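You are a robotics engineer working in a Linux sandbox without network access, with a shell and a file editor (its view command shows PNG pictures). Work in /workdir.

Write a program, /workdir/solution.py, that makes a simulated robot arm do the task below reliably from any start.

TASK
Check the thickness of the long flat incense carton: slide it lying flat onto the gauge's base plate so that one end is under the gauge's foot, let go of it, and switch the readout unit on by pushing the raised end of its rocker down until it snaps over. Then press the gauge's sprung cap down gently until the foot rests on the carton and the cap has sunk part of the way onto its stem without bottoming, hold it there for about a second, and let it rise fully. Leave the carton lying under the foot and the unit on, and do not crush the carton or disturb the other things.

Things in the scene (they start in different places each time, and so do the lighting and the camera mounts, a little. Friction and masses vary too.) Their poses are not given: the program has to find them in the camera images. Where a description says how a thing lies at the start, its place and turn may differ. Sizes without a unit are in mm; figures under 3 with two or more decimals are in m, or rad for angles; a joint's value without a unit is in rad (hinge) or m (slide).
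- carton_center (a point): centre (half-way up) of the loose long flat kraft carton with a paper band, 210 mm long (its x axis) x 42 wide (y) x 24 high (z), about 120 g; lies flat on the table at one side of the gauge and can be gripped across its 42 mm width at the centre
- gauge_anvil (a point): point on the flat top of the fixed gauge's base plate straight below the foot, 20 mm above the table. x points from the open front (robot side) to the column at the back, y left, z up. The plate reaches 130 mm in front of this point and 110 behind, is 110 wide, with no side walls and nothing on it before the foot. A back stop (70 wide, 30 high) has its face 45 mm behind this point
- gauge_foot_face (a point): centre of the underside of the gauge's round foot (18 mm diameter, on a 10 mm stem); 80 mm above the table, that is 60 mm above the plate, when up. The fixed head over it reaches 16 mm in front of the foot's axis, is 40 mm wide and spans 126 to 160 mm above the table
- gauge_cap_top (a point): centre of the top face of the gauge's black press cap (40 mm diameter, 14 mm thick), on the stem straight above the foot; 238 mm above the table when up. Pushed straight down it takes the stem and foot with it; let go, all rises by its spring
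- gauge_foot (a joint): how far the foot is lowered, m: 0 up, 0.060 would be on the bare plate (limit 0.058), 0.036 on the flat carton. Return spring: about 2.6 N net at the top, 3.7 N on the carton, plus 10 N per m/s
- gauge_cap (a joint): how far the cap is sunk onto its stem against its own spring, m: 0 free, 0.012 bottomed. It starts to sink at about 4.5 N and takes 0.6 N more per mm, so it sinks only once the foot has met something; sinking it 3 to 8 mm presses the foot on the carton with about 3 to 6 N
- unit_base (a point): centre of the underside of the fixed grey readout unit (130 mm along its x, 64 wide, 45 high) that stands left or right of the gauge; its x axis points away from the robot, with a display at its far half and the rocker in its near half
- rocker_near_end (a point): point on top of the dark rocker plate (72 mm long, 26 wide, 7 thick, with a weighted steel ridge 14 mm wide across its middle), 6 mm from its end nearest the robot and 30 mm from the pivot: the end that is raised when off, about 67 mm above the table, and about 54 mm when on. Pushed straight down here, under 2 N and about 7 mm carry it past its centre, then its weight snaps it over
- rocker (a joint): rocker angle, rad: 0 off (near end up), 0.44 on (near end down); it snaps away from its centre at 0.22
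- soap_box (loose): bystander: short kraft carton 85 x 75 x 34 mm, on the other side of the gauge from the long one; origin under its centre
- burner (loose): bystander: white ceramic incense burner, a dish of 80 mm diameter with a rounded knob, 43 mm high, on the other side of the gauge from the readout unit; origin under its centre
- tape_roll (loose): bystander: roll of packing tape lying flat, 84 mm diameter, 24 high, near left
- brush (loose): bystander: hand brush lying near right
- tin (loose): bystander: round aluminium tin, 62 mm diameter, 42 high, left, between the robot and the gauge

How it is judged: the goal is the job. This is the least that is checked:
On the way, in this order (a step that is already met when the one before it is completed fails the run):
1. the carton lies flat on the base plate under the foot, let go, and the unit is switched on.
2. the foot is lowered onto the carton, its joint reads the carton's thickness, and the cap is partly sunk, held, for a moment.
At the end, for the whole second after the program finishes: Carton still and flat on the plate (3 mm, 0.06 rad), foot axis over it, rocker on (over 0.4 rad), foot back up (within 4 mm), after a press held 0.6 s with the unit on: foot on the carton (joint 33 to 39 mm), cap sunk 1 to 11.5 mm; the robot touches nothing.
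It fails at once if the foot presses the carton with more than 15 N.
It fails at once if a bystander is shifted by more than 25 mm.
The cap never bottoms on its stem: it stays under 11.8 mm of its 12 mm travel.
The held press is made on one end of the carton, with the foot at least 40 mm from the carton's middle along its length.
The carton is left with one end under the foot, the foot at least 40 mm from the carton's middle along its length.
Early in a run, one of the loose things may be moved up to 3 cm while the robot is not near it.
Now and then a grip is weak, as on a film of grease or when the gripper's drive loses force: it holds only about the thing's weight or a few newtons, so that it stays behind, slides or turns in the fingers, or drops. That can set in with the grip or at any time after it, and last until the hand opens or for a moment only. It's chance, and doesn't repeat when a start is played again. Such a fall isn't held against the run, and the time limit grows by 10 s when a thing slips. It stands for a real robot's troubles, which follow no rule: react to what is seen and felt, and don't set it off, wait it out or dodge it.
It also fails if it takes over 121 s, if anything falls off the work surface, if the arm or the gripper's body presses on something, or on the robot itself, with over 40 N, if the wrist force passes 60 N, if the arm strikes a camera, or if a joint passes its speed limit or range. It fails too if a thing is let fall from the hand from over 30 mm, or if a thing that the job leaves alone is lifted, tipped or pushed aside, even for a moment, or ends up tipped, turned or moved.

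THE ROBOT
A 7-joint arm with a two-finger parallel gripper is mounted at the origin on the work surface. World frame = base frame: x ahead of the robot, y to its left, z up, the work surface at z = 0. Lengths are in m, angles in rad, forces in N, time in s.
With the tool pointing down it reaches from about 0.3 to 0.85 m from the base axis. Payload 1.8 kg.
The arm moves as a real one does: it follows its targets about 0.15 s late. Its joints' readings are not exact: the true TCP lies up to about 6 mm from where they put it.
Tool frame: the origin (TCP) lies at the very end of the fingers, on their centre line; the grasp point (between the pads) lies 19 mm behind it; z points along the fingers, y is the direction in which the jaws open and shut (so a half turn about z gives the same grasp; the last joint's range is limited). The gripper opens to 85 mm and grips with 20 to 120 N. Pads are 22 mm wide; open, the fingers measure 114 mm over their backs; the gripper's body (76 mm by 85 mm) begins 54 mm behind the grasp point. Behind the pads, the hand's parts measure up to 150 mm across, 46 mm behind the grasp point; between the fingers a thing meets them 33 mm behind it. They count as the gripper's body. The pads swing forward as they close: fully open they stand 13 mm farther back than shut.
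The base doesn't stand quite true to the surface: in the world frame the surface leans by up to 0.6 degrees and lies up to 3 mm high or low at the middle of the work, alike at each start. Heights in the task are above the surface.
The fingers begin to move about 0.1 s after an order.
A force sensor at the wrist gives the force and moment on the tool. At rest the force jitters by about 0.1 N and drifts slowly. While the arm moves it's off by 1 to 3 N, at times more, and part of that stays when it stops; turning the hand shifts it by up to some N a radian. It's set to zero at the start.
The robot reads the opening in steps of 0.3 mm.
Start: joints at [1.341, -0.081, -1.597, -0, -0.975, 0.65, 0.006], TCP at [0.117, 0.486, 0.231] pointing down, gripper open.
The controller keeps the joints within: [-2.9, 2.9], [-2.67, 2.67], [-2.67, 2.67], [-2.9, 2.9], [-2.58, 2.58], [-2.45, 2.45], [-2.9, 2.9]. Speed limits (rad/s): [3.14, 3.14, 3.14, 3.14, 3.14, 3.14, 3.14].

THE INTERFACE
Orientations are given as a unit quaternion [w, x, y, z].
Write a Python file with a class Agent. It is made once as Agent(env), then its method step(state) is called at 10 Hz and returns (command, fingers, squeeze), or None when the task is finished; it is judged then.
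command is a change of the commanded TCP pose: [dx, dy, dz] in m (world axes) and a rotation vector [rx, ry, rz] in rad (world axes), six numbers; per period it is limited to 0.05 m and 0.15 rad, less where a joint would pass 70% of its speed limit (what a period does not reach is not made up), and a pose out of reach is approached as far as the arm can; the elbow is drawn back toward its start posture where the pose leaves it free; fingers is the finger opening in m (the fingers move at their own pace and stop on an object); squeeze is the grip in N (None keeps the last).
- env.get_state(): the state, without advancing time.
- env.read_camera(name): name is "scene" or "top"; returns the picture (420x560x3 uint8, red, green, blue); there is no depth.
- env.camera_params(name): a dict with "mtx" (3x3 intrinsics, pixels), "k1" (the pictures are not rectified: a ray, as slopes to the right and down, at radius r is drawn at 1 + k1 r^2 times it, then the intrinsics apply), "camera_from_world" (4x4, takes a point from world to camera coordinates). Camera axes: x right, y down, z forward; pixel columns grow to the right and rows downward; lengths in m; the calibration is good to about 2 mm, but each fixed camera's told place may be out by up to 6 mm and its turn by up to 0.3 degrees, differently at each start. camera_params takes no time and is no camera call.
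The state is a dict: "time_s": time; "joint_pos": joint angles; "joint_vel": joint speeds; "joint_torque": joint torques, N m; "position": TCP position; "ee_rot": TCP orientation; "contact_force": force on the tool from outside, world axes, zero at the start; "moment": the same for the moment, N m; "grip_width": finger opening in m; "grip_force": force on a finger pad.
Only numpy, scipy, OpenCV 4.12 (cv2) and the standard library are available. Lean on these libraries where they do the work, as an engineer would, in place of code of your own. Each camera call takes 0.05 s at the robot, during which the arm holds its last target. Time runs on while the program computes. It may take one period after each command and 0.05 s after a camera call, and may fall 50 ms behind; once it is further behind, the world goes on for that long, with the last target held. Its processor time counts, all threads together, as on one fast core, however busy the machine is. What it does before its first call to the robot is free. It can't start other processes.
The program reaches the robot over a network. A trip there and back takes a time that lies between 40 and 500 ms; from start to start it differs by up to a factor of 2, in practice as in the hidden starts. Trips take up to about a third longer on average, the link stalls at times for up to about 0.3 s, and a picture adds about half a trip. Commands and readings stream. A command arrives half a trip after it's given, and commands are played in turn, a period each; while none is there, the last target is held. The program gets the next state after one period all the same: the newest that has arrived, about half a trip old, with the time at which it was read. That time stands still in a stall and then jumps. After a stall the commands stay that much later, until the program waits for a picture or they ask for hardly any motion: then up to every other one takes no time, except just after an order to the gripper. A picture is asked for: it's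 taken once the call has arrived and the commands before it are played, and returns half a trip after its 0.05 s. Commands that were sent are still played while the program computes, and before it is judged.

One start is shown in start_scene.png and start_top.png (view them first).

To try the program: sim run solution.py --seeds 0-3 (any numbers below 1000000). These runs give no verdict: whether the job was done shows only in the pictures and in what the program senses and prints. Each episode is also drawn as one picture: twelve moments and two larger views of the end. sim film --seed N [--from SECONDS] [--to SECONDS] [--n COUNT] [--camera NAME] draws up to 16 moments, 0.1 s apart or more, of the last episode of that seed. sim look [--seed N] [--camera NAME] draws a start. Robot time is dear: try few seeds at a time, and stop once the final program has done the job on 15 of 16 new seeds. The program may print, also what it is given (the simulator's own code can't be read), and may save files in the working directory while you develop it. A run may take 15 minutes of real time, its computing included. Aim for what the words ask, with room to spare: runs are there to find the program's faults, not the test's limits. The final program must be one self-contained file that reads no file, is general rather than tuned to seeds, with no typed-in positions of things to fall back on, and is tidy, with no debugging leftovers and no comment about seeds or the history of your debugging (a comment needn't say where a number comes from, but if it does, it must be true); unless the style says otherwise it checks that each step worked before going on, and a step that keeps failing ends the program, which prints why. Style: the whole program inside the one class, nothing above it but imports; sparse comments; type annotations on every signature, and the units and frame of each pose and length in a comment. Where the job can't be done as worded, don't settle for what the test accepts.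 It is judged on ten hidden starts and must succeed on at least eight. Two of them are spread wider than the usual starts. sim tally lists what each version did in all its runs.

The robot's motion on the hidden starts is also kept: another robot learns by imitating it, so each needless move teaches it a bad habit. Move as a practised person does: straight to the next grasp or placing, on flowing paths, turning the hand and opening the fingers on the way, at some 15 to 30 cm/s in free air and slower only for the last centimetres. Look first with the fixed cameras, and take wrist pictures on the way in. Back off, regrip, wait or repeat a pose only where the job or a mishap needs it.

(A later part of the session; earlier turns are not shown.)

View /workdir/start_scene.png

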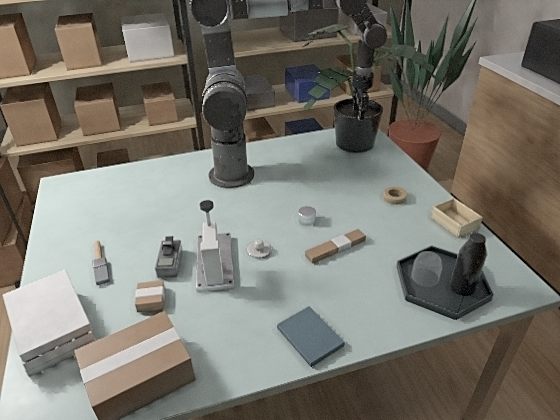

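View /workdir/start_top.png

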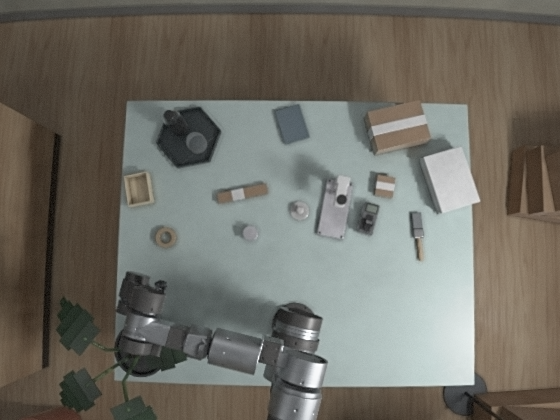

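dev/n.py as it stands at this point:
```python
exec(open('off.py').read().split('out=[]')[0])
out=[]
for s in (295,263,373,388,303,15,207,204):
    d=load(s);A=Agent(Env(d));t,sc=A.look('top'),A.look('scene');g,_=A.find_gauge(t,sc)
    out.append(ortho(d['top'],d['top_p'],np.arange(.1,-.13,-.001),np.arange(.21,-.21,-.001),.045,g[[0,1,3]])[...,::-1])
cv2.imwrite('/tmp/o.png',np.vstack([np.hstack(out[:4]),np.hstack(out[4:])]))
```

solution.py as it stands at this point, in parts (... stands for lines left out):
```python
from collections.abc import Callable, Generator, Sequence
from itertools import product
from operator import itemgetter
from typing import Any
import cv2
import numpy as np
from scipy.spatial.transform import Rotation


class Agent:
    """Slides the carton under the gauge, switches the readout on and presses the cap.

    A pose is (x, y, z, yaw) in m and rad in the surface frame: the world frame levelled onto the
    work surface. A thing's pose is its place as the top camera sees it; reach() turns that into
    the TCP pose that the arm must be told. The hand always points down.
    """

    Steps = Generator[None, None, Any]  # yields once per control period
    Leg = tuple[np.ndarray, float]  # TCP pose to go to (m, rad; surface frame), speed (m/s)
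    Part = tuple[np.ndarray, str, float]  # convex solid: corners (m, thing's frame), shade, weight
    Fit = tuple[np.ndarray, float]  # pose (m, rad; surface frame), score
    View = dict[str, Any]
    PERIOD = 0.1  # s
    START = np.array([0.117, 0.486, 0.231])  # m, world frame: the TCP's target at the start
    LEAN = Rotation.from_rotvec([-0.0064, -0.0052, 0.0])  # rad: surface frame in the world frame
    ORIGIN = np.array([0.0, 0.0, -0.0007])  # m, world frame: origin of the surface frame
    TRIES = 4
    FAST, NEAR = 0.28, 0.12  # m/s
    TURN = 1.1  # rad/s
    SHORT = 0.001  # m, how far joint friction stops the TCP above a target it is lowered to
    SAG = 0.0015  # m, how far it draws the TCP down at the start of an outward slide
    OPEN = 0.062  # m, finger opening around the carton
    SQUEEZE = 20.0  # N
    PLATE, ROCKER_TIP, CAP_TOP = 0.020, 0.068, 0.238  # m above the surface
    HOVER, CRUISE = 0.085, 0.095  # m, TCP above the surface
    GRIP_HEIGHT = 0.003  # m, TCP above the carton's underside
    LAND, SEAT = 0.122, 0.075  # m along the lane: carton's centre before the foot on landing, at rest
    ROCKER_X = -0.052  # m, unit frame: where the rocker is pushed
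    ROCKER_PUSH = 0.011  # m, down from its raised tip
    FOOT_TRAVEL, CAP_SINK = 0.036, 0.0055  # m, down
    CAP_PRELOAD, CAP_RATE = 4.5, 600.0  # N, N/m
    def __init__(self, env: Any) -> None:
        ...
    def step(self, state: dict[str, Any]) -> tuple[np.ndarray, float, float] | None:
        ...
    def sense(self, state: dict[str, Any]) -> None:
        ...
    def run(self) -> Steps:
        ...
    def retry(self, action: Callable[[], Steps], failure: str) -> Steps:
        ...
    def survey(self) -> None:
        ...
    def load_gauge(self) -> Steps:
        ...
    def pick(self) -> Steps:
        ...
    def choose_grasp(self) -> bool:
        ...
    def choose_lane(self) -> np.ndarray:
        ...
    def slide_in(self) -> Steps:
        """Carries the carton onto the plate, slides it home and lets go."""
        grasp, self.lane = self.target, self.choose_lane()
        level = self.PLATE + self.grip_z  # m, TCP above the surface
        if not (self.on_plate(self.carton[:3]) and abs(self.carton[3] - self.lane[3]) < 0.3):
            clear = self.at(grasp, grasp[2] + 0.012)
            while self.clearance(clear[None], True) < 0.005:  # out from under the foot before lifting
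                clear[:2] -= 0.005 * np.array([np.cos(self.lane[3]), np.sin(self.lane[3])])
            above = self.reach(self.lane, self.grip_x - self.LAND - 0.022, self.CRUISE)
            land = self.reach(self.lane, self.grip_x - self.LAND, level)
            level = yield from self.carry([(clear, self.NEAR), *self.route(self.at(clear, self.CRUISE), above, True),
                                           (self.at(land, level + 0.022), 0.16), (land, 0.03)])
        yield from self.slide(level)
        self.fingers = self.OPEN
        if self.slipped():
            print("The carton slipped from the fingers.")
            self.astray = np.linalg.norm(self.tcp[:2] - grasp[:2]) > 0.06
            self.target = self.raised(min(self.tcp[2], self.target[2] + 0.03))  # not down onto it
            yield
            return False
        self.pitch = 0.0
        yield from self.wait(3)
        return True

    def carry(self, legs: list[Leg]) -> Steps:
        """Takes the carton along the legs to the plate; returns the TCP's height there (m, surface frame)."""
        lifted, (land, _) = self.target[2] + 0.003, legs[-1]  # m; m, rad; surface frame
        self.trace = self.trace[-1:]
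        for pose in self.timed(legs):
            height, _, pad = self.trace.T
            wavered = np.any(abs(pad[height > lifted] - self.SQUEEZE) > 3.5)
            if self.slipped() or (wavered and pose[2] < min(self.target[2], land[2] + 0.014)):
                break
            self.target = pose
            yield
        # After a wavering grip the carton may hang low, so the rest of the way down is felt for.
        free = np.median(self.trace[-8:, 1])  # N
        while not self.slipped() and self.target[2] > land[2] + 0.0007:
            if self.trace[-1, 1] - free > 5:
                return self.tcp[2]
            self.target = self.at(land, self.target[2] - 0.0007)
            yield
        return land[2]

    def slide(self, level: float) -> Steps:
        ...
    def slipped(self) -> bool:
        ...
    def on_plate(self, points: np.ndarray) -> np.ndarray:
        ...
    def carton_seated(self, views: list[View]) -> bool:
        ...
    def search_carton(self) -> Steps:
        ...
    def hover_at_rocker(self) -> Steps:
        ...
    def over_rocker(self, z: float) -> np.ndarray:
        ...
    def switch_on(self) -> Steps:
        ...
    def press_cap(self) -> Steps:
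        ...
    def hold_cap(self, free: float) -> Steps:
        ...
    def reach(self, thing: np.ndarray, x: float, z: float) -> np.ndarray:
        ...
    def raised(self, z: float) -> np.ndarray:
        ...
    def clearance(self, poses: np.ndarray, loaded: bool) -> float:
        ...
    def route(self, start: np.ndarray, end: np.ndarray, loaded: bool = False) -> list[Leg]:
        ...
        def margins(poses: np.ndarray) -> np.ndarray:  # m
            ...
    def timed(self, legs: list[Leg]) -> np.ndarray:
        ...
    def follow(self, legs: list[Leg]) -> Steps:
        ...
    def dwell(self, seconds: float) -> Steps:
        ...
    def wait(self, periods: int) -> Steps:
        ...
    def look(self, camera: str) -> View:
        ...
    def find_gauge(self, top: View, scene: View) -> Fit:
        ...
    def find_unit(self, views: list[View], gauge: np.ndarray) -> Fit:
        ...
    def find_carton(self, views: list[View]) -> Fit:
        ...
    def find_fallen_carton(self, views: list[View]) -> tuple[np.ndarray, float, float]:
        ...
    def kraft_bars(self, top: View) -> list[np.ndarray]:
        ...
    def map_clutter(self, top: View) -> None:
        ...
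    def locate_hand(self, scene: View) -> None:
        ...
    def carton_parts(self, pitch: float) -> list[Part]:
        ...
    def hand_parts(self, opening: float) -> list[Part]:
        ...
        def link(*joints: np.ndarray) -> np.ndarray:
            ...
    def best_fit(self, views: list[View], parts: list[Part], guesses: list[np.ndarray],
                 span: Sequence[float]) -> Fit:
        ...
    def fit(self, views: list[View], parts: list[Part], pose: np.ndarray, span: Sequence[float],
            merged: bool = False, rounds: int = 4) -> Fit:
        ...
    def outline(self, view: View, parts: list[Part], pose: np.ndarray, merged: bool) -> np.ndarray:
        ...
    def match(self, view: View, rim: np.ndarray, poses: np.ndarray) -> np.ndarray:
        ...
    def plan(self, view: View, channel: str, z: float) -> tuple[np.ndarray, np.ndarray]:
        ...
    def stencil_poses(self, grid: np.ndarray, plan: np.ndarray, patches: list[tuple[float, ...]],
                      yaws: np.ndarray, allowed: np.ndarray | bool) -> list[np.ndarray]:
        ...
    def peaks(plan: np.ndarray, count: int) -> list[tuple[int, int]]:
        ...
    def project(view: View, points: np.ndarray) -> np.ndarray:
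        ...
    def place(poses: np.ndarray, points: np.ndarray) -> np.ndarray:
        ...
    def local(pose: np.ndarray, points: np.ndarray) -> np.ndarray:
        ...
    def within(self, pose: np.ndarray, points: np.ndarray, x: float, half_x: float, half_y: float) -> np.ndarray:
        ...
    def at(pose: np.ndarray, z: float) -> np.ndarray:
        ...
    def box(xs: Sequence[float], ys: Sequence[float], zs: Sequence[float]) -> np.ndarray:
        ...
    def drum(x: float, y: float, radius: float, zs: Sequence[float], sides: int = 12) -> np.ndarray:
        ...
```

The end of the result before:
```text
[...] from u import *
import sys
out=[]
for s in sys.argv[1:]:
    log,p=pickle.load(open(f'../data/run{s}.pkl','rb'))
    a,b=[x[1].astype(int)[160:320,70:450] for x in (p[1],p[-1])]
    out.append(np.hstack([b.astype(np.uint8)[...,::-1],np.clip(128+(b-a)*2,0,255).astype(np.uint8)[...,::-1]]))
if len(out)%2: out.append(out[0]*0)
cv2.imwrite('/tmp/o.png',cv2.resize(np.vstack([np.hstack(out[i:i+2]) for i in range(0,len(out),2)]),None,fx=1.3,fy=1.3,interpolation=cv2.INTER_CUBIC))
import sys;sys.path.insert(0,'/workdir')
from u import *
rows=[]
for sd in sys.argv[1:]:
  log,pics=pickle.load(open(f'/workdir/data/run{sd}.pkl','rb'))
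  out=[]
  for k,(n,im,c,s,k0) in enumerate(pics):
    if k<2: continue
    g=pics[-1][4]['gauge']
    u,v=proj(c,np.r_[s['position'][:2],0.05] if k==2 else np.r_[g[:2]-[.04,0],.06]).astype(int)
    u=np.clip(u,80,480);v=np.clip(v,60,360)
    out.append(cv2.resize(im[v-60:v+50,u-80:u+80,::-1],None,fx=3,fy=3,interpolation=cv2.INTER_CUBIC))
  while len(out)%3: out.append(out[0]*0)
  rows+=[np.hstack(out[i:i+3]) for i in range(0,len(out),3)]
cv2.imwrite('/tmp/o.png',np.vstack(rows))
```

```bash
cd /workdir && python - <<'E'
s=open('solution.py').read()
s=s.replace('''        lifted, (land, _) = self.target[2] + 0.003, legs[-1]  # m; m, rad; surface frame
''','''        lifted = self.target[2] + 0.003  # m above the surface
        land, _ = legs[-1]
''')
s=s.replace('''    work surface. A thing's pose is its place as the top camera sees it; reach() turns that into
    the TCP pose that the arm must be told. The hand always points down.
''','''    work surface. Lengths without a note are in m in that frame, speeds in m/s and forces in N.
    A thing's pose is its place as the top camera sees it; reach() turns that into the TCP pose
    that the arm must be told. The hand always points down.
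''')
s=s.replace('''            level = yield from self.carry([(clear, self.NEAR), *self.route(self.at(clear, self.CRUISE), above, True),
                                           (self.at(land, level + 0.022), 0.16), (land, 0.03)])
''','''            across = self.route(self.at(clear, self.CRUISE), above, loaded=True)
            level = yield from self.carry([(clear, self.NEAR), *across,
                                           (self.at(land, level + 0.022), 0.16), (land, 0.03)])
''')
open('solution.py','w').write(s)
E
awk 'length>115{print FILENAME": "FNR": "length}' solution.py; sed -n 205,275p solution.py; python -m pyflakes solution.py 2>&1 | head; sim run solution.py --seeds 1000-1003
```

```text
solution.py: 489: 119
solution.py: 639: 116
                       for gap in (0.006, 0.012, 0.018)) for lane in lanes]
        return lanes[np.argmin(costs)]

    def slide_in(self) -> Steps:
        """Carries the carton onto the plate, slides it home and lets go."""
        grasp, self.lane = self.target, self.choose_lane()
        level = self.PLATE + self.grip_z  # m, TCP above the surface
        if not (self.on_plate(self.carton[:3]) and abs(self.carton[3] - self.lane[3]) < 0.3):
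            clear = self.at(grasp, grasp[2] + 0.012)
            while self.clearance(clear[None], True) < 0.005:  # out from under the foot before lifting
                clear[:2] -= 0.005 * np.array([np.cos(self.lane[3]), np.sin(self.lane[3])])
            above = self.reach(self.lane, self.grip_x - self.LAND - 0.022, self.CRUISE)
            land = self.reach(self.lane, self.grip_x - self.LAND, level)
            across = self.route(self.at(clear, self.CRUISE), above, loaded=True)
            level = yield from self.carry([(clear, self.NEAR), *across,
                                           (self.at(land, level + 0.022), 0.16), (land, 0.03)])
        yield from self.slide(level)
        self.fingers = self.OPEN
        if self.slipped():
            print("The carton slipped from the fingers.")
            self.astray = np.linalg.norm(self.tcp[:2] - grasp[:2]) > 0.06
            self.target = self.raised(min(self.tcp[2], self.target[2] + 0.03))  # not down onto it
            yield
            return False
        self.pitch = 0.0
        yield from self.wait(3)
        return True

    def carry(self, legs: list[Leg]) -> Steps:
        """Takes the carton along the legs to the plate; returns the TCP's height there (m, surface frame)."""
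        lifted = self.target[2] + 0.003  # m above the surface
        land, _ = legs[-1]
        self.trace = self.trace[-1:]
        for pose in self.timed(legs):
            height, _, pad = self.trace.T
            wavered = np.any(abs(pad[height > lifted] - self.SQUEEZE) > 3.5)
            if self.slipped() or (wavered and pose[2] < min(self.target[2], land[2] + 0.014)):
                break
            self.target = pose
            yield
        # After a wavering grip the carton may hang low, so the rest of the way down is felt for.
        free = np.median(self.trace[-8:, 1])  # N
        while not self.slipped() and self.target[2] > land[2] + 0.0007:
            if self.trace[-1, 1] - free > 5:
                return self.tcp[2]
            self.target = self.at(land, self.target[2] - 0.0007)
            yield
        return land[2]

    def slide(self, level: float) -> Steps:
        """Slides the carton home with the TCP at this level (m, surface frame), giving way to a hard touch."""
        seat = self.reach(self.lane, self.grip_x - self.SEAT, level + 0.0005)
        start = self.at(0.9 * self.target + 0.1 * seat, level + self.SAG)
        free, give, floor = np.median(self.trace[-12:, 1]), 0.0, 0.0  # N, m, m above the surface
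        for pose in self.timed([(start, 0.06), (seat, 0.06)]):
            if self.slipped():
                return
            excess = self.trace[-1, 1] - free - 8  # N
            if excess > 0:
                give, floor = give + min(excess * 2e-5, 0.0007), max(floor, self.tcp[2] + 0.001)
            self.target = self.at(pose, max(pose[2] + give, floor))
            yield

    def slipped(self) -> bool:
        return self.state["grip_width"] < 0.036  # m

    def on_plate(self, points: np.ndarray) -> np.ndarray:
        """Which points (m, surface frame) are over the gauge's plate."""
        return self.within(self.gauge, points, -0.01, 0.12, 0.055)

    def carton_seated(self, views: list[View]) -> bool:
seed 1000: ran (22.53 s, 0.13 s of it while the program computed)
  peaks (forces smoothed over 0.04 s; joint_speed as a share of its limit): {'wrist_N': 14.08, 'joint_speed': 0.27}
  printed:
    Carton in place: foot 79 mm from its middle, 4 mm aside.
    Unit on: the rocker snapped over.
    Foot held on the carton, cap sunk 5.3 mm.
    Done.
seed 1001: ran (21.23 s, 0.15 s of it while the program computed)
  peaks (forces smoothed over 0.04 s; joint_speed as a share of its limit): {'wrist_N': 13.91, 'joint_speed': 0.25}
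  printed:
    Carton in place: foot 73 mm from its middle, -3 mm aside.
    Unit on: the rocker snapped over.
    Foot held on the carton, cap sunk 4.8 mm.
    Done.
seed 1002: ran (21.77 s, 0.16 s of it while the program computed)
  peaks (forces smoothed over 0.04 s; joint_speed as a share of its limit): {'wrist_N': 13.7, 'joint_speed': 0.31}
  printed:
    Carton in place: foot 75 mm from its middle, -1 mm aside.
    Unit on: the rocker snapped over.
    Foot held on the carton, cap sunk 4.7 mm.
    Done.
seed 1003: ran (26.87 s, 0.16 s of it while the program computed)
  peaks (forces smoothed over 0.04 s; joint_speed as a share of its limit): {'wrist_N': 13.63, 'joint_speed': 0.51}
  printed:
    The carton slipped from the fingers.
    Carton in place: foot 69 mm from its middle, 3 mm aside.
    Unit on: the rocker snapped over.
    Foot held on the carton, cap sunk 5.0 mm.
    Done.
seed 1000 drawn, picture: /workdir/pics/film_78_1000.png
seed 1001 drawn, picture: /workdir/pics/film_78_1001.png
seed 1002 drawn, picture: /workdir/pics/film_78_1002.png
seed 1003 drawn, picture: /workdir/pics/film_78_1003.png
4 run
```

View /workdir/pics/film_78_1003.png

```bash
cd /workdir && sim film --help 2>&1 | head -20; sim look --seed 1003 --camera scene; sim film --seed 1003 --from 0 --to 26 --n 2 --camera scene; python -c "
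import cv2,glob,os
for f in sorted(glob.glob('pics/*'),key=os.path.getmtime)[-3:]: print(f,cv2.imread(f).shape)"
```

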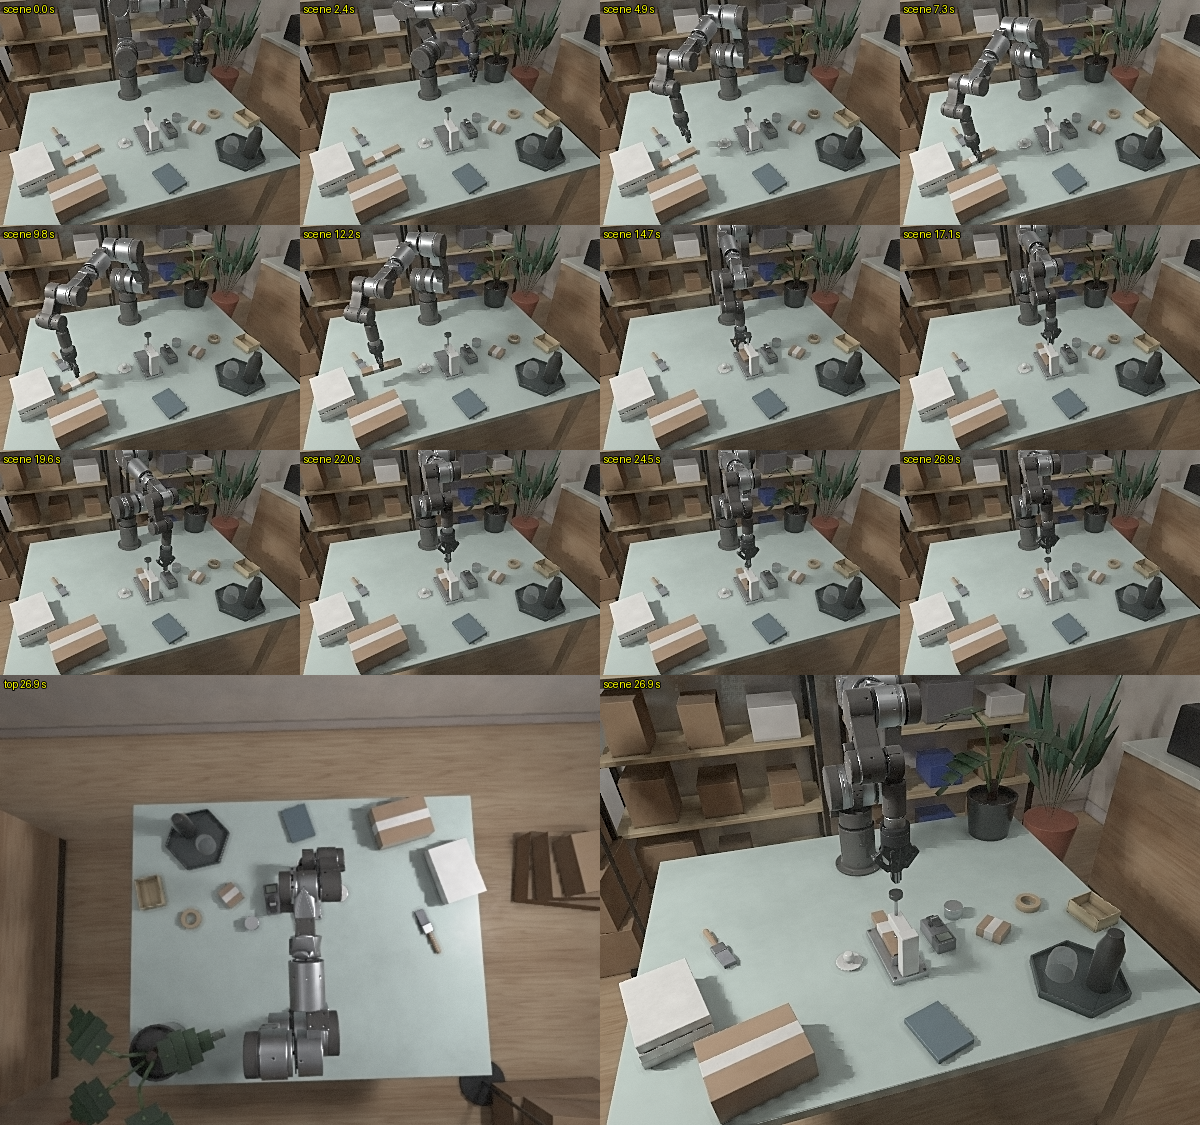

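```text
usage: sim film [-h] [--seed SEED] [--from START] [--to STOP] [--n N]
                [--camera CAMERA]

options:
  -h, --help       show this help message and exit
  --seed SEED
  --from START
  --to STOP
  --n N
  --camera CAMERA
picture: /workdir/pics/look_204.png
picture: /workdir/pics/part_1_1003.png
pics/film_78_1003.png (1125, 1200, 3)
pics/look_204.png (420, 560, 3)
pics/part_1_1003.png (450, 1200, 3)
```

```bash
cd /workdir && python - <<'E'
s=open('solution.py').read()
s=s.replace('''            wavered = np.any(abs(pad[height > lifted] - self.SQUEEZE) > 3.5)
''','''            aloft = (height > lifted) & (np.maximum.accumulate(pad) > 1)
            wavered = np.any(abs(pad[aloft] - self.SQUEEZE) > 3.5)
''')
open('solution.py','w').write(s)
E
cat > dev/ba.py <<'E'
import sys,subprocess,cv2,numpy as np,re
out=[]
for s in sys.argv[1:]:
    r=subprocess.run(f'sim film --seed {s} --from 0 --to 200 --n 2 --camera scene',shell=True,capture_output=True,text=True).stdout
    im=cv2.imread(re.search(r'/\S+png',r)[0]).astype(int)
    a,b=im[170:345,70:490],im[170:345,670:1090]
    row=np.hstack([b,np.clip(128+(b-a)*2,0,255)]).astype(np.uint8)
    cv2.putText(row,s,(2,12),0,.45,(0,255,255))
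    out.append(cv2.resize(row,None,fx=1.9,fy=1.9,interpolation=cv2.INTER_CUBIC))
cv2.imwrite('/tmp/o.png',np.vstack(out))
E
sim run solution.py --seeds 1004-1007; python dev/ba.py 1004 1005 1006 1007
```

View /tmp/o.png

```text
seed 1004: ran (22.32 s, 0.08 s of it while the program computed)
  peaks (forces smoothed over 0.04 s; joint_speed as a share of its limit): {'wrist_N': 7.52, 'joint_speed': 0.28}
  printed:
    Carton in place: foot 74 mm from its middle, 3 mm aside.
    Unit on: the rocker snapped over.
    Foot held on the carton, cap sunk 4.9 mm.
    Done.
seed 1005: ran (21.17 s, 0.12 s of it while the program computed)
  peaks (forces smoothed over 0.04 s; joint_speed as a share of its limit): {'wrist_N': 16.49, 'joint_speed': 0.18}
  printed:
    Carton in place: foot 74 mm from its middle, -2 mm aside.
    Unit on: the rocker snapped over.
    Foot held on the carton, cap sunk 4.6 mm.
    Done.
seed 1006: ran (22.78 s, 0.13 s of it while the program computed)
  peaks (forces smoothed over 0.04 s; joint_speed as a share of its limit): {'wrist_N': 15.45, 'joint_speed': 0.28}
  printed:
    Carton in place: foot 77 mm from its middle, 4 mm aside.
    Unit on: the rocker snapped over.
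    Foot held on the carton, cap sunk 5.2 mm.
    Done.
seed 1007: ran (22.68 s, 0.13 s of it while the program computed)
  peaks (forces smoothed over 0.04 s; joint_speed as a share of its limit): {'wrist_N': 15.72, 'joint_speed': 0.37}
  printed:
    Carton in place: foot 73 mm from its middle, 8 mm aside.
    Unit on: the rocker snapped over.
    Foot held on the carton, cap sunk 5.1 mm.
    Done.
seed 1004 drawn, picture: /workdir/pics/film_82_1004.png
seed 1005 drawn, picture: /workdir/pics/film_82_1005.png
seed 1006 drawn, picture: /workdir/pics/film_82_1006.png
seed 1007 drawn, picture: /workdir/pics/film_82_1007.png
4 run
```

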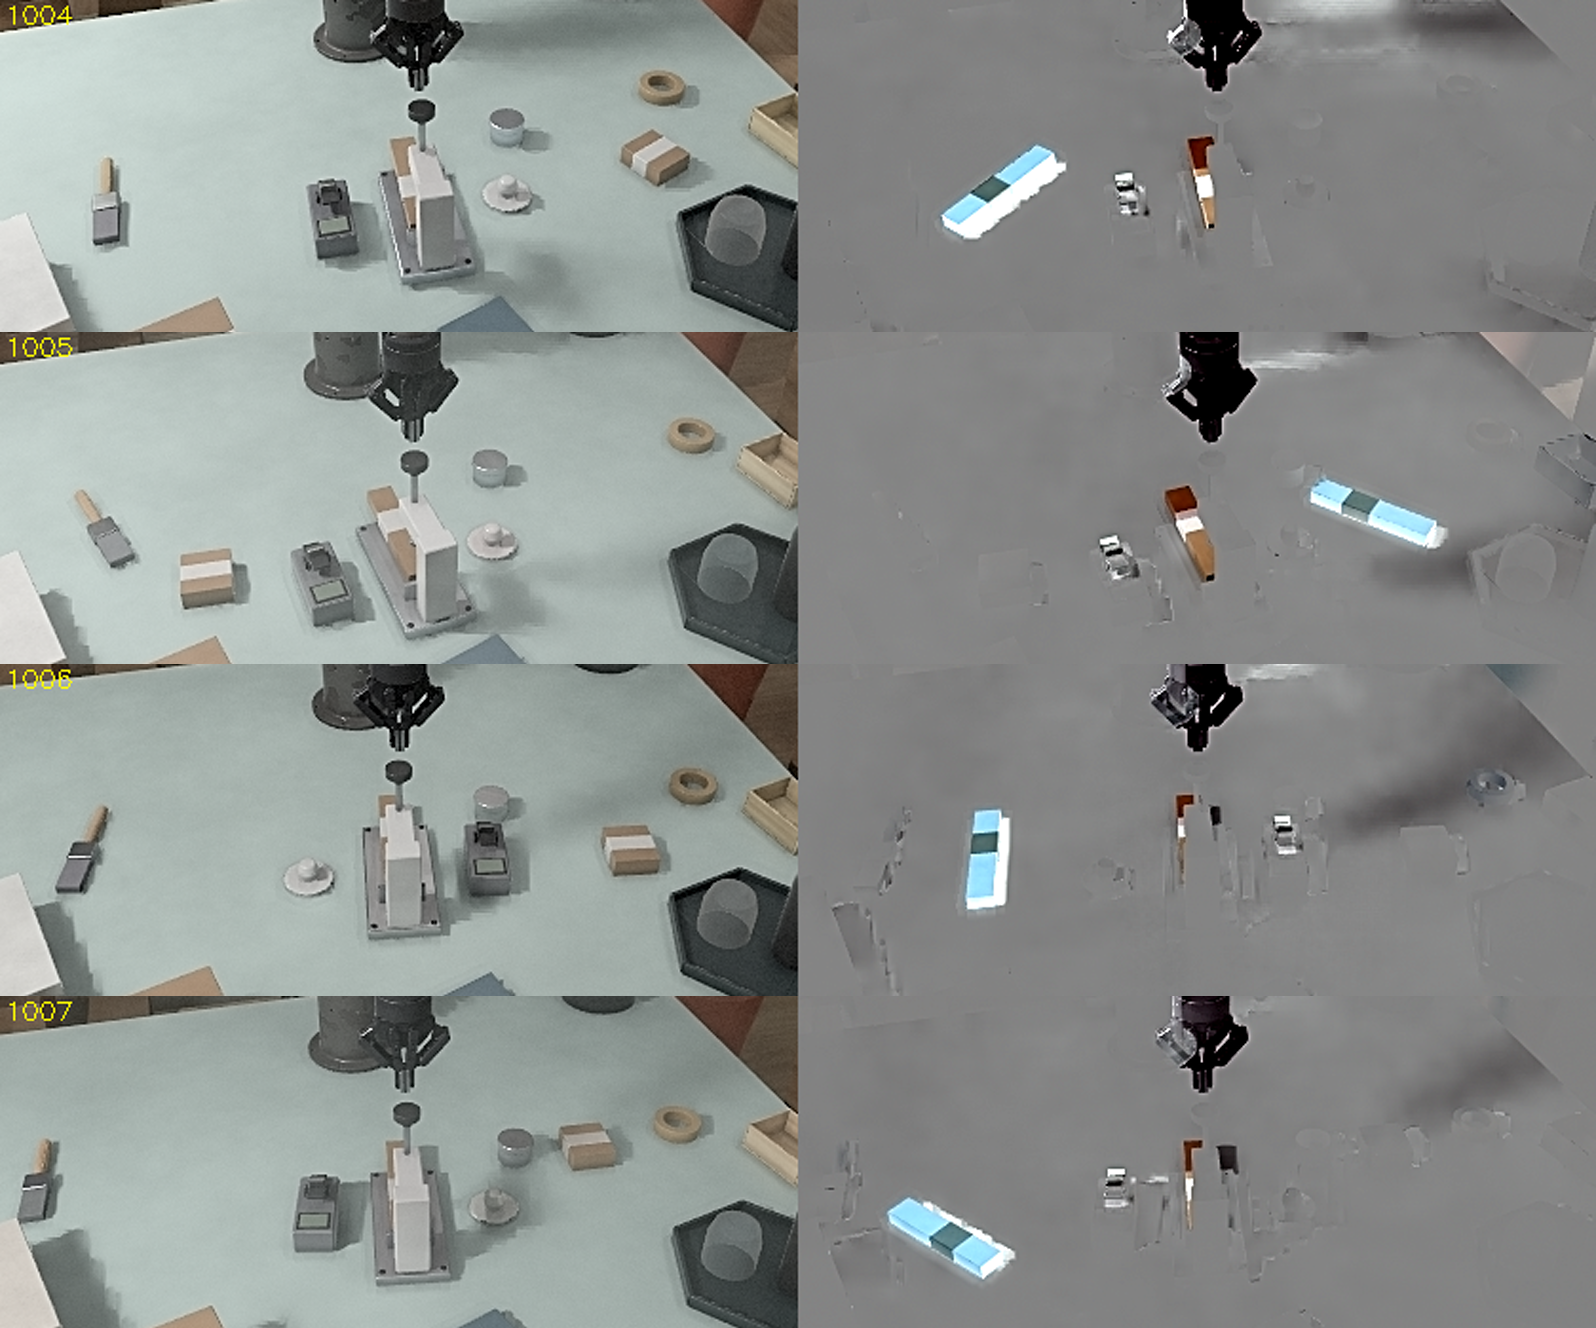

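```bash
cd /workdir && sim run solution.py --seeds 1008-1011; python dev/ba.py 1008 1009 1010 1011
```

View /tmp/o.png

```text
seed 1008: ran (22.35 s, 0.1 s of it while the program computed)
  peaks (forces smoothed over 0.04 s; joint_speed as a share of its limit): {'wrist_N': 7.8, 'joint_speed': 0.49}
  printed:
    Carton in place: foot 72 mm from its middle, 2 mm aside.
    Unit on: the rocker snapped over.
    Foot held on the carton, cap sunk 4.6 mm.
    Done.
seed 1009: ran (21.61 s, 0.13 s of it while the program computed)
  peaks (forces smoothed over 0.04 s; joint_speed as a share of its limit): {'wrist_N': 13.57, 'joint_speed': 0.36}
  printed:
    Carton in place: foot 76 mm from its middle, -5 mm aside.
    Unit on: the rocker snapped over.
    Foot held on the carton, cap sunk 5.2 mm.
    Done.
seed 1010: ran (20.27 s, 0.1 s of it while the program computed)
  peaks (forces smoothed over 0.04 s; joint_speed as a share of its limit): {'wrist_N': 13.84, 'joint_speed': 0.3}
  printed:
    Carton in place: foot 71 mm from its middle, -3 mm aside.
    Unit on: the rocker snapped over.
    Foot held on the carton, cap sunk 4.8 mm.
    Done.
seed 1011: ran (22.27 s, 0.17 s of it while the program computed)
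  peaks (forces smoothed over 0.04 s; joint_speed as a share of its limit): {'wrist_N': 15.35, 'joint_speed': 0.33}
  printed:
    Carton in place: foot 76 mm from its middle, 3 mm aside.
    Unit on: the rocker snapped over.
    Foot held on the carton, cap sunk 4.9 mm.
    Done.
seed 1008 drawn, picture: /workdir/pics/film_86_1008.png
seed 1009 drawn, picture: /workdir/pics/film_86_1009.png
seed 1010 drawn, picture: /workdir/pics/film_86_1010.png
seed 1011 drawn, picture: /workdir/pics/film_86_1011.png
4 run
```

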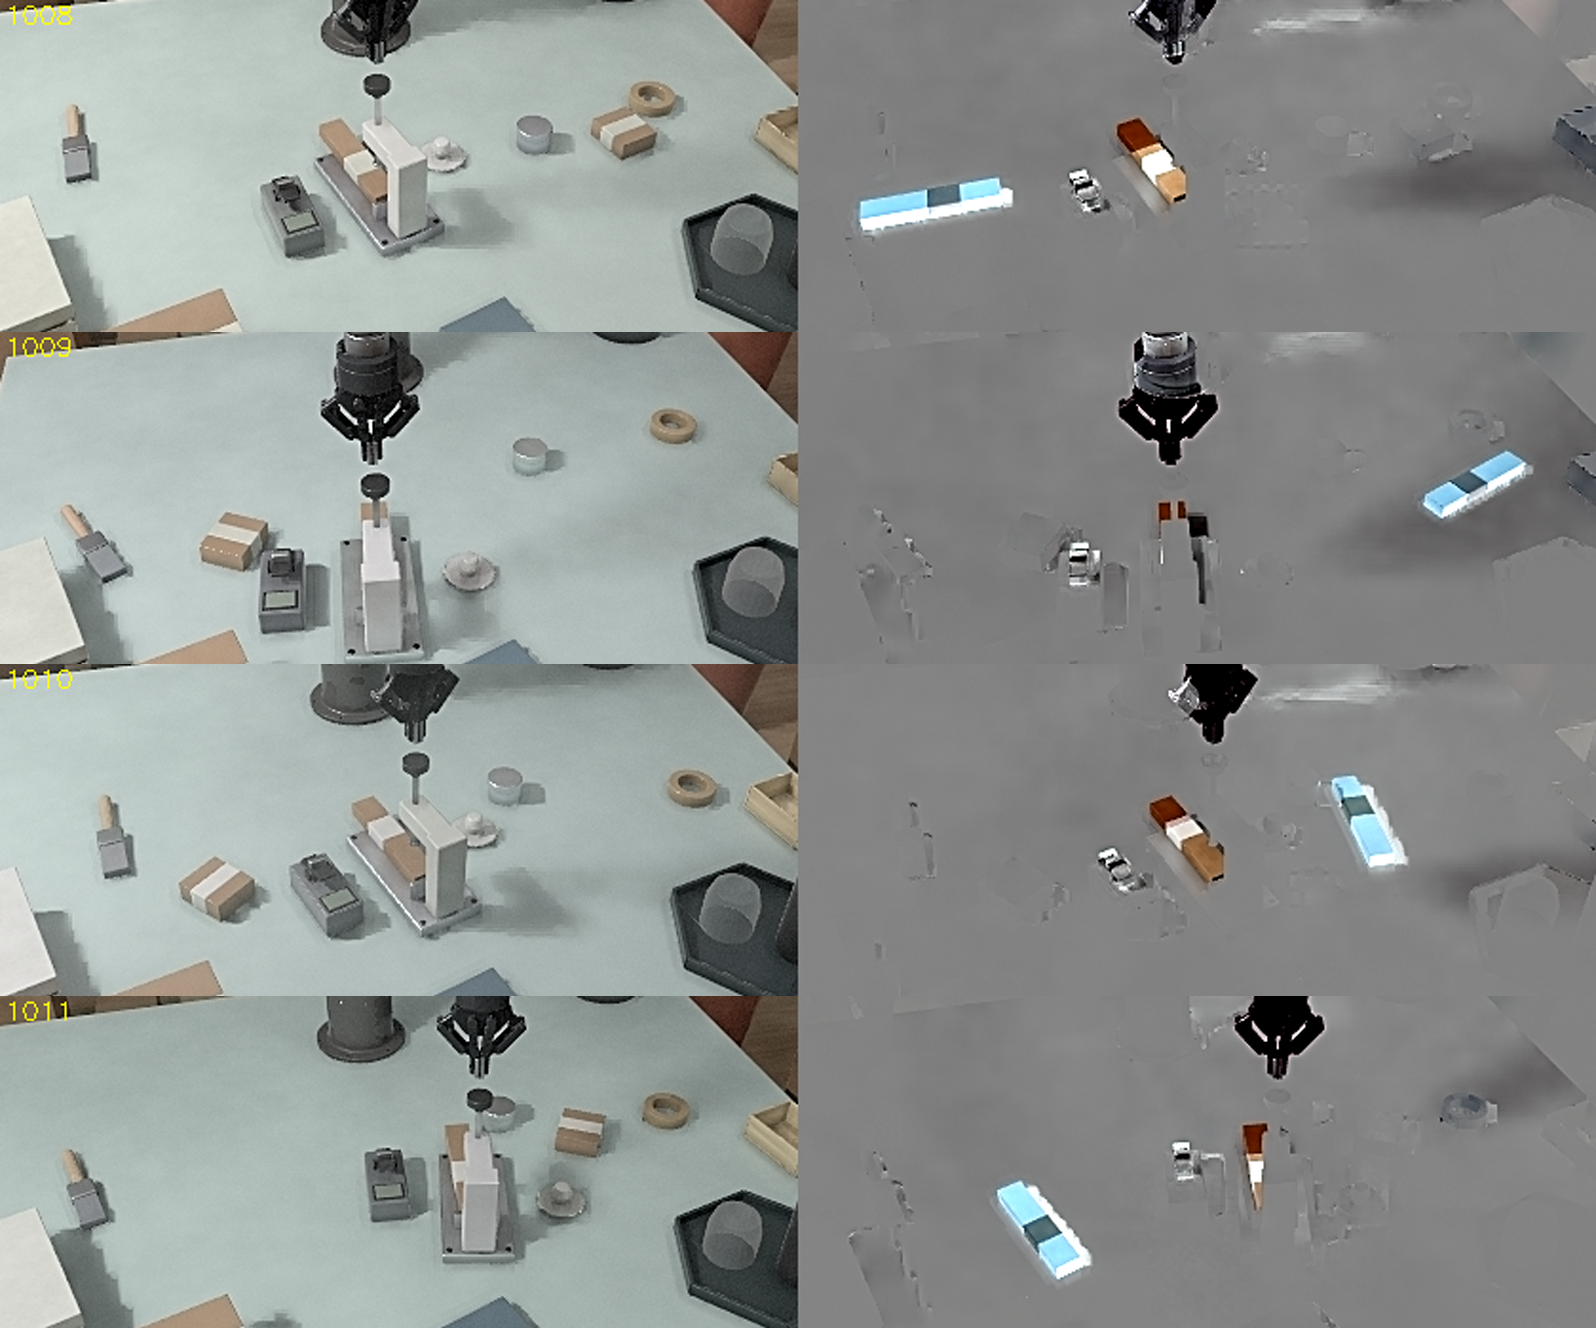

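```bash
cd /workdir && sim run solution.py --seeds 1012-1015; python dev/ba.py 1012 1013 1014 1015
```

View /tmp/o.png

```text
seed 1012: ran (22.65 s, 0.15 s of it while the program computed)
  peaks (forces smoothed over 0.04 s; joint_speed as a share of its limit): {'wrist_N': 15.82, 'joint_speed': 0.28}
  printed:
    Carton in place: foot 86 mm from its middle, 4 mm aside.
    Unit on: the rocker snapped over.
    Foot held on the carton, cap sunk 4.9 mm.
    Done.
seed 1013: ran (21.15 s, 0.11 s of it while the program computed)
  peaks (forces smoothed over 0.04 s; joint_speed as a share of its limit): {'wrist_N': 12.41, 'joint_speed': 0.29}
  printed:
    Carton in place: foot 76 mm from its middle, -2 mm aside.
    Unit on: the rocker snapped over.
    Foot held on the carton, cap sunk 4.9 mm.
    Done.
seed 1014: ran (21.17 s, 0.1 s of it while the program computed)
  peaks (forces smoothed over 0.04 s; joint_speed as a share of its limit): {'wrist_N': 12.39, 'joint_speed': 0.27}
  printed:
    Carton in place: foot 73 mm from its middle, -10 mm aside.
    Unit on: the rocker snapped over.
    Foot held on the carton, cap sunk 4.9 mm.
    Done.
seed 1015: ran (21.24 s, 0.09 s of it while the program computed)
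  peaks (forces smoothed over 0.04 s; joint_speed as a share of its limit): {'wrist_N': 15.78, 'joint_speed': 0.25}
  printed:
    Carton in place: foot 70 mm from its middle, -1 mm aside.
    Unit on: the rocker snapped over.
    Foot held on the carton, cap sunk 4.7 mm.
    Done.
seed 1012 drawn, picture: /workdir/pics/film_90_1012.png
seed 1013 drawn, picture: /workdir/pics/film_90_1013.png
seed 1014 drawn, picture: /workdir/pics/film_90_1014.png
seed 1015 drawn, picture: /workdir/pics/film_90_1015.png
4 run
```

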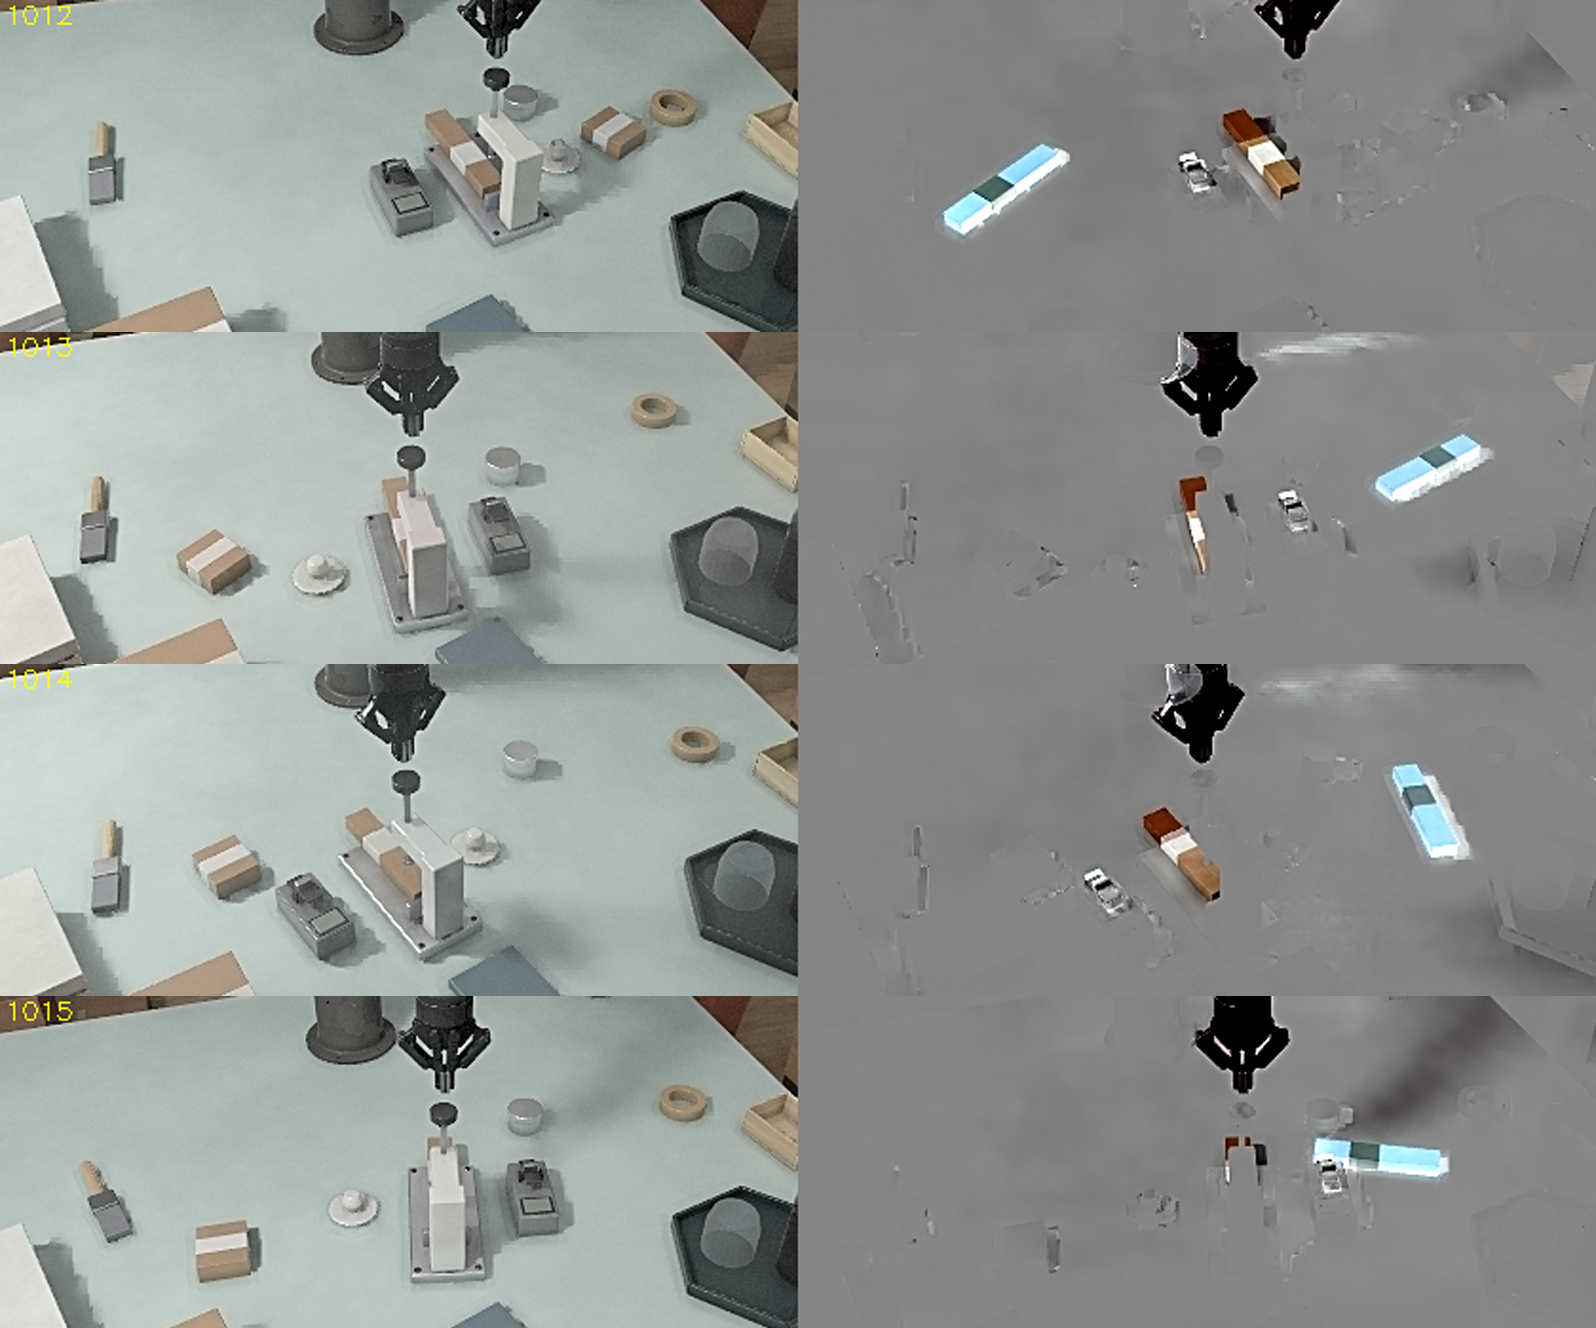

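```bash
cd /workdir && sim run solution.py --seeds 1016-1019; python dev/ba.py 1016 1017 1018 1019
```

View /tmp/o.png

```text
seed 1016: ran (19.62 s, 0.08 s of it while the program computed)
  peaks (forces smoothed over 0.04 s; joint_speed as a share of its limit): {'wrist_N': 15.27, 'joint_speed': 0.18}
  printed:
    Carton in place: foot 76 mm from its middle, -1 mm aside.
    Unit on: the rocker snapped over.
    Foot held on the carton, cap sunk 5.0 mm.
    Done.
seed 1017: ran (22.22 s, 0.11 s of it while the program computed)
  peaks (forces smoothed over 0.04 s; joint_speed as a share of its limit): {'wrist_N': 12.46, 'joint_speed': 0.28}
  printed:
    Carton in place: foot 76 mm from its middle, 0 mm aside.
    Unit on: the rocker snapped over.
    Foot held on the carton, cap sunk 5.0 mm.
    Done.
seed 1018: ran (23.07 s, 0.11 s of it while the program computed)
  peaks (forces smoothed over 0.04 s; joint_speed as a share of its limit): {'wrist_N': 15.62, 'joint_speed': 0.28}
  printed:
    Carton in place: foot 78 mm from its middle, 6 mm aside.
    Unit on: the rocker snapped over.
    Foot held on the carton, cap sunk 5.2 mm.
    Done.
seed 1019: ran (21.9 s, 0.09 s of it while the program computed)
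  peaks (forces smoothed over 0.04 s; joint_speed as a share of its limit): {'wrist_N': 15.85, 'joint_speed': 0.28}
  printed:
    Carton in place: foot 76 mm from its middle, 2 mm aside.
    Unit on: the rocker snapped over.
    Foot held on the carton, cap sunk 4.8 mm.
    Done.
seed 1016 drawn, picture: /workdir/pics/film_94_1016.png
seed 1017 drawn, picture: /workdir/pics/film_94_1017.png
seed 1018 drawn, picture: /workdir/pics/film_94_1018.png
seed 1019 drawn, picture: /workdir/pics/film_94_1019.png
4 run
```

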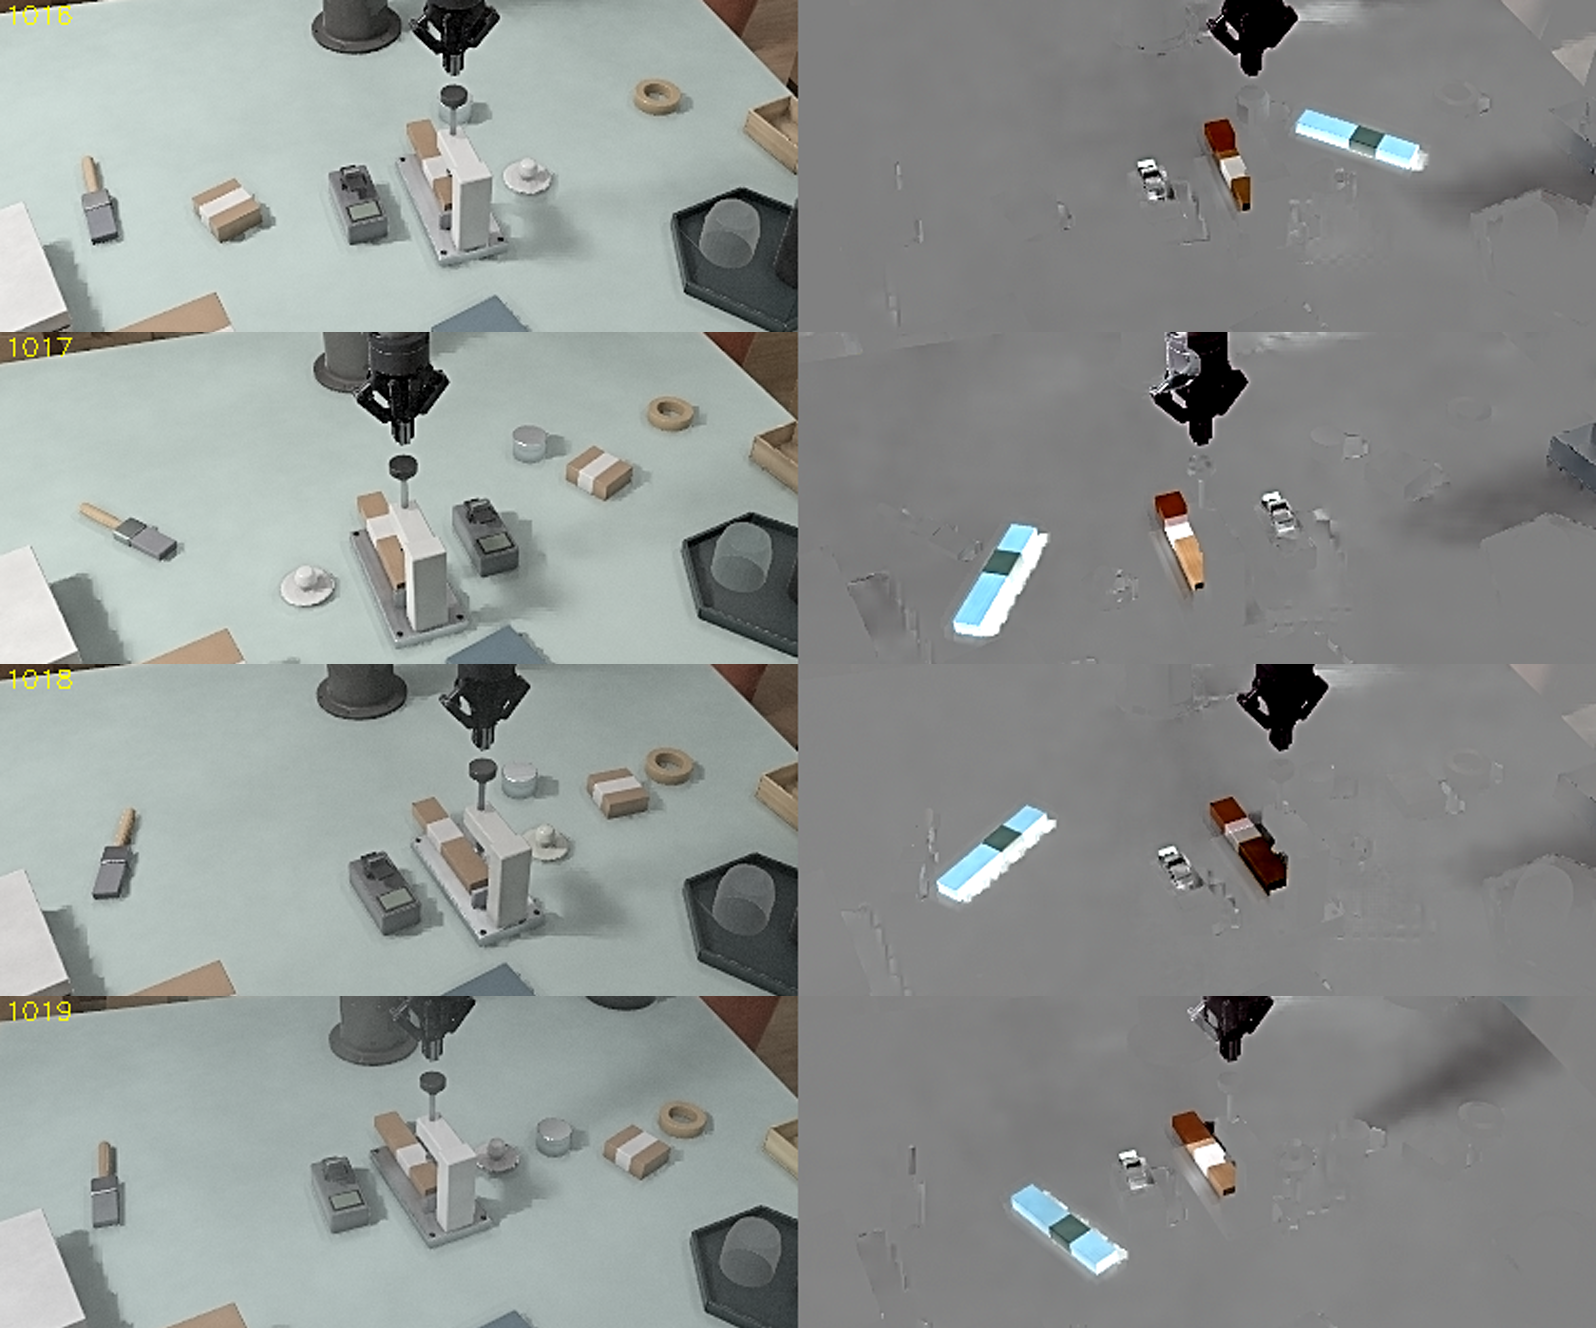

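```bash
cd /workdir && sim tally | tail -25; python - <<'E'
import ast
t=ast.parse(open('solution.py').read())
print([type(n).__name__ for n in t.body])
print([f.name for f in ast.walk(t) if isinstance(f,ast.FunctionDef) and (f.returns is None or any(a.annotation is None for a in f.args.args if a.arg!='self'))])
E
grep -niE "seed|debug|open\(|pickle|todo" solution.py
```

```text
versions 1-13: 55 runs
version 14, logged.py: 1 runs, on seeds 21; peak wrist force 14 N, highest fall 62 mm, largest shift of a thing to be left alone 0 mm
version 15, logged.py: 1 runs, on seeds 4; peak wrist force 22 N, highest fall 0 mm, largest shift of a thing to be left alone 0 mm
version 16, logged.py: 1 runs, on seeds 8; peak wrist force 7 N, highest fall 44 mm, largest shift of a thing to be left alone 0 mm
version 17, logged.py: 1 runs, on seeds 8; peak wrist force 8 N, highest fall 50 mm, largest shift of a thing to be left alone 0 mm
version 18, solution.py: 4 runs, on seeds 100-103; peak wrist force 43 N, highest fall 5 mm, largest shift of a thing to be left alone 51 mm
version 19, logged.py: 1 runs, on seeds 100; peak wrist force 43 N, highest fall 5 mm, largest shift of a thing to be left alone 51 mm
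version 20, logged.py: 7 runs, on seeds 100,216,263,300,319,371,388; peak wrist force 52 N, highest fall 0 mm, largest shift of a thing to be left alone 0 mm
version 21, logged.py: 1 runs, on seeds 3; peak wrist force 53 N, highest fall 0 mm, largest shift of a thing to be left alone 0 mm
version 22, logged.py: 1 runs, on seeds 3; peak wrist force 14 N, highest fall 0 mm, largest shift of a thing to be left alone 0 mm
version 23, logged.py: 1 runs, on seeds 1; peak wrist force 21 N, highest fall 0 mm, largest shift of a thing to be left alone 0 mm
version 24, solution.py: 4 runs, on seeds 1000-1003; peak wrist force 14 N, highest fall 0 mm, largest shift of a thing to be left alone 0 mm
version 25, solution.py as it stands: 16 runs, on seeds 1004-1019; peak wrist force 16 N, highest fall 0 mm, largest shift of a thing to be left alone 0 mm
['ImportFrom', 'ImportFrom', 'ImportFrom', 'ImportFrom', 'Import', 'Import', 'ImportFrom', 'ClassDef']
[]
```

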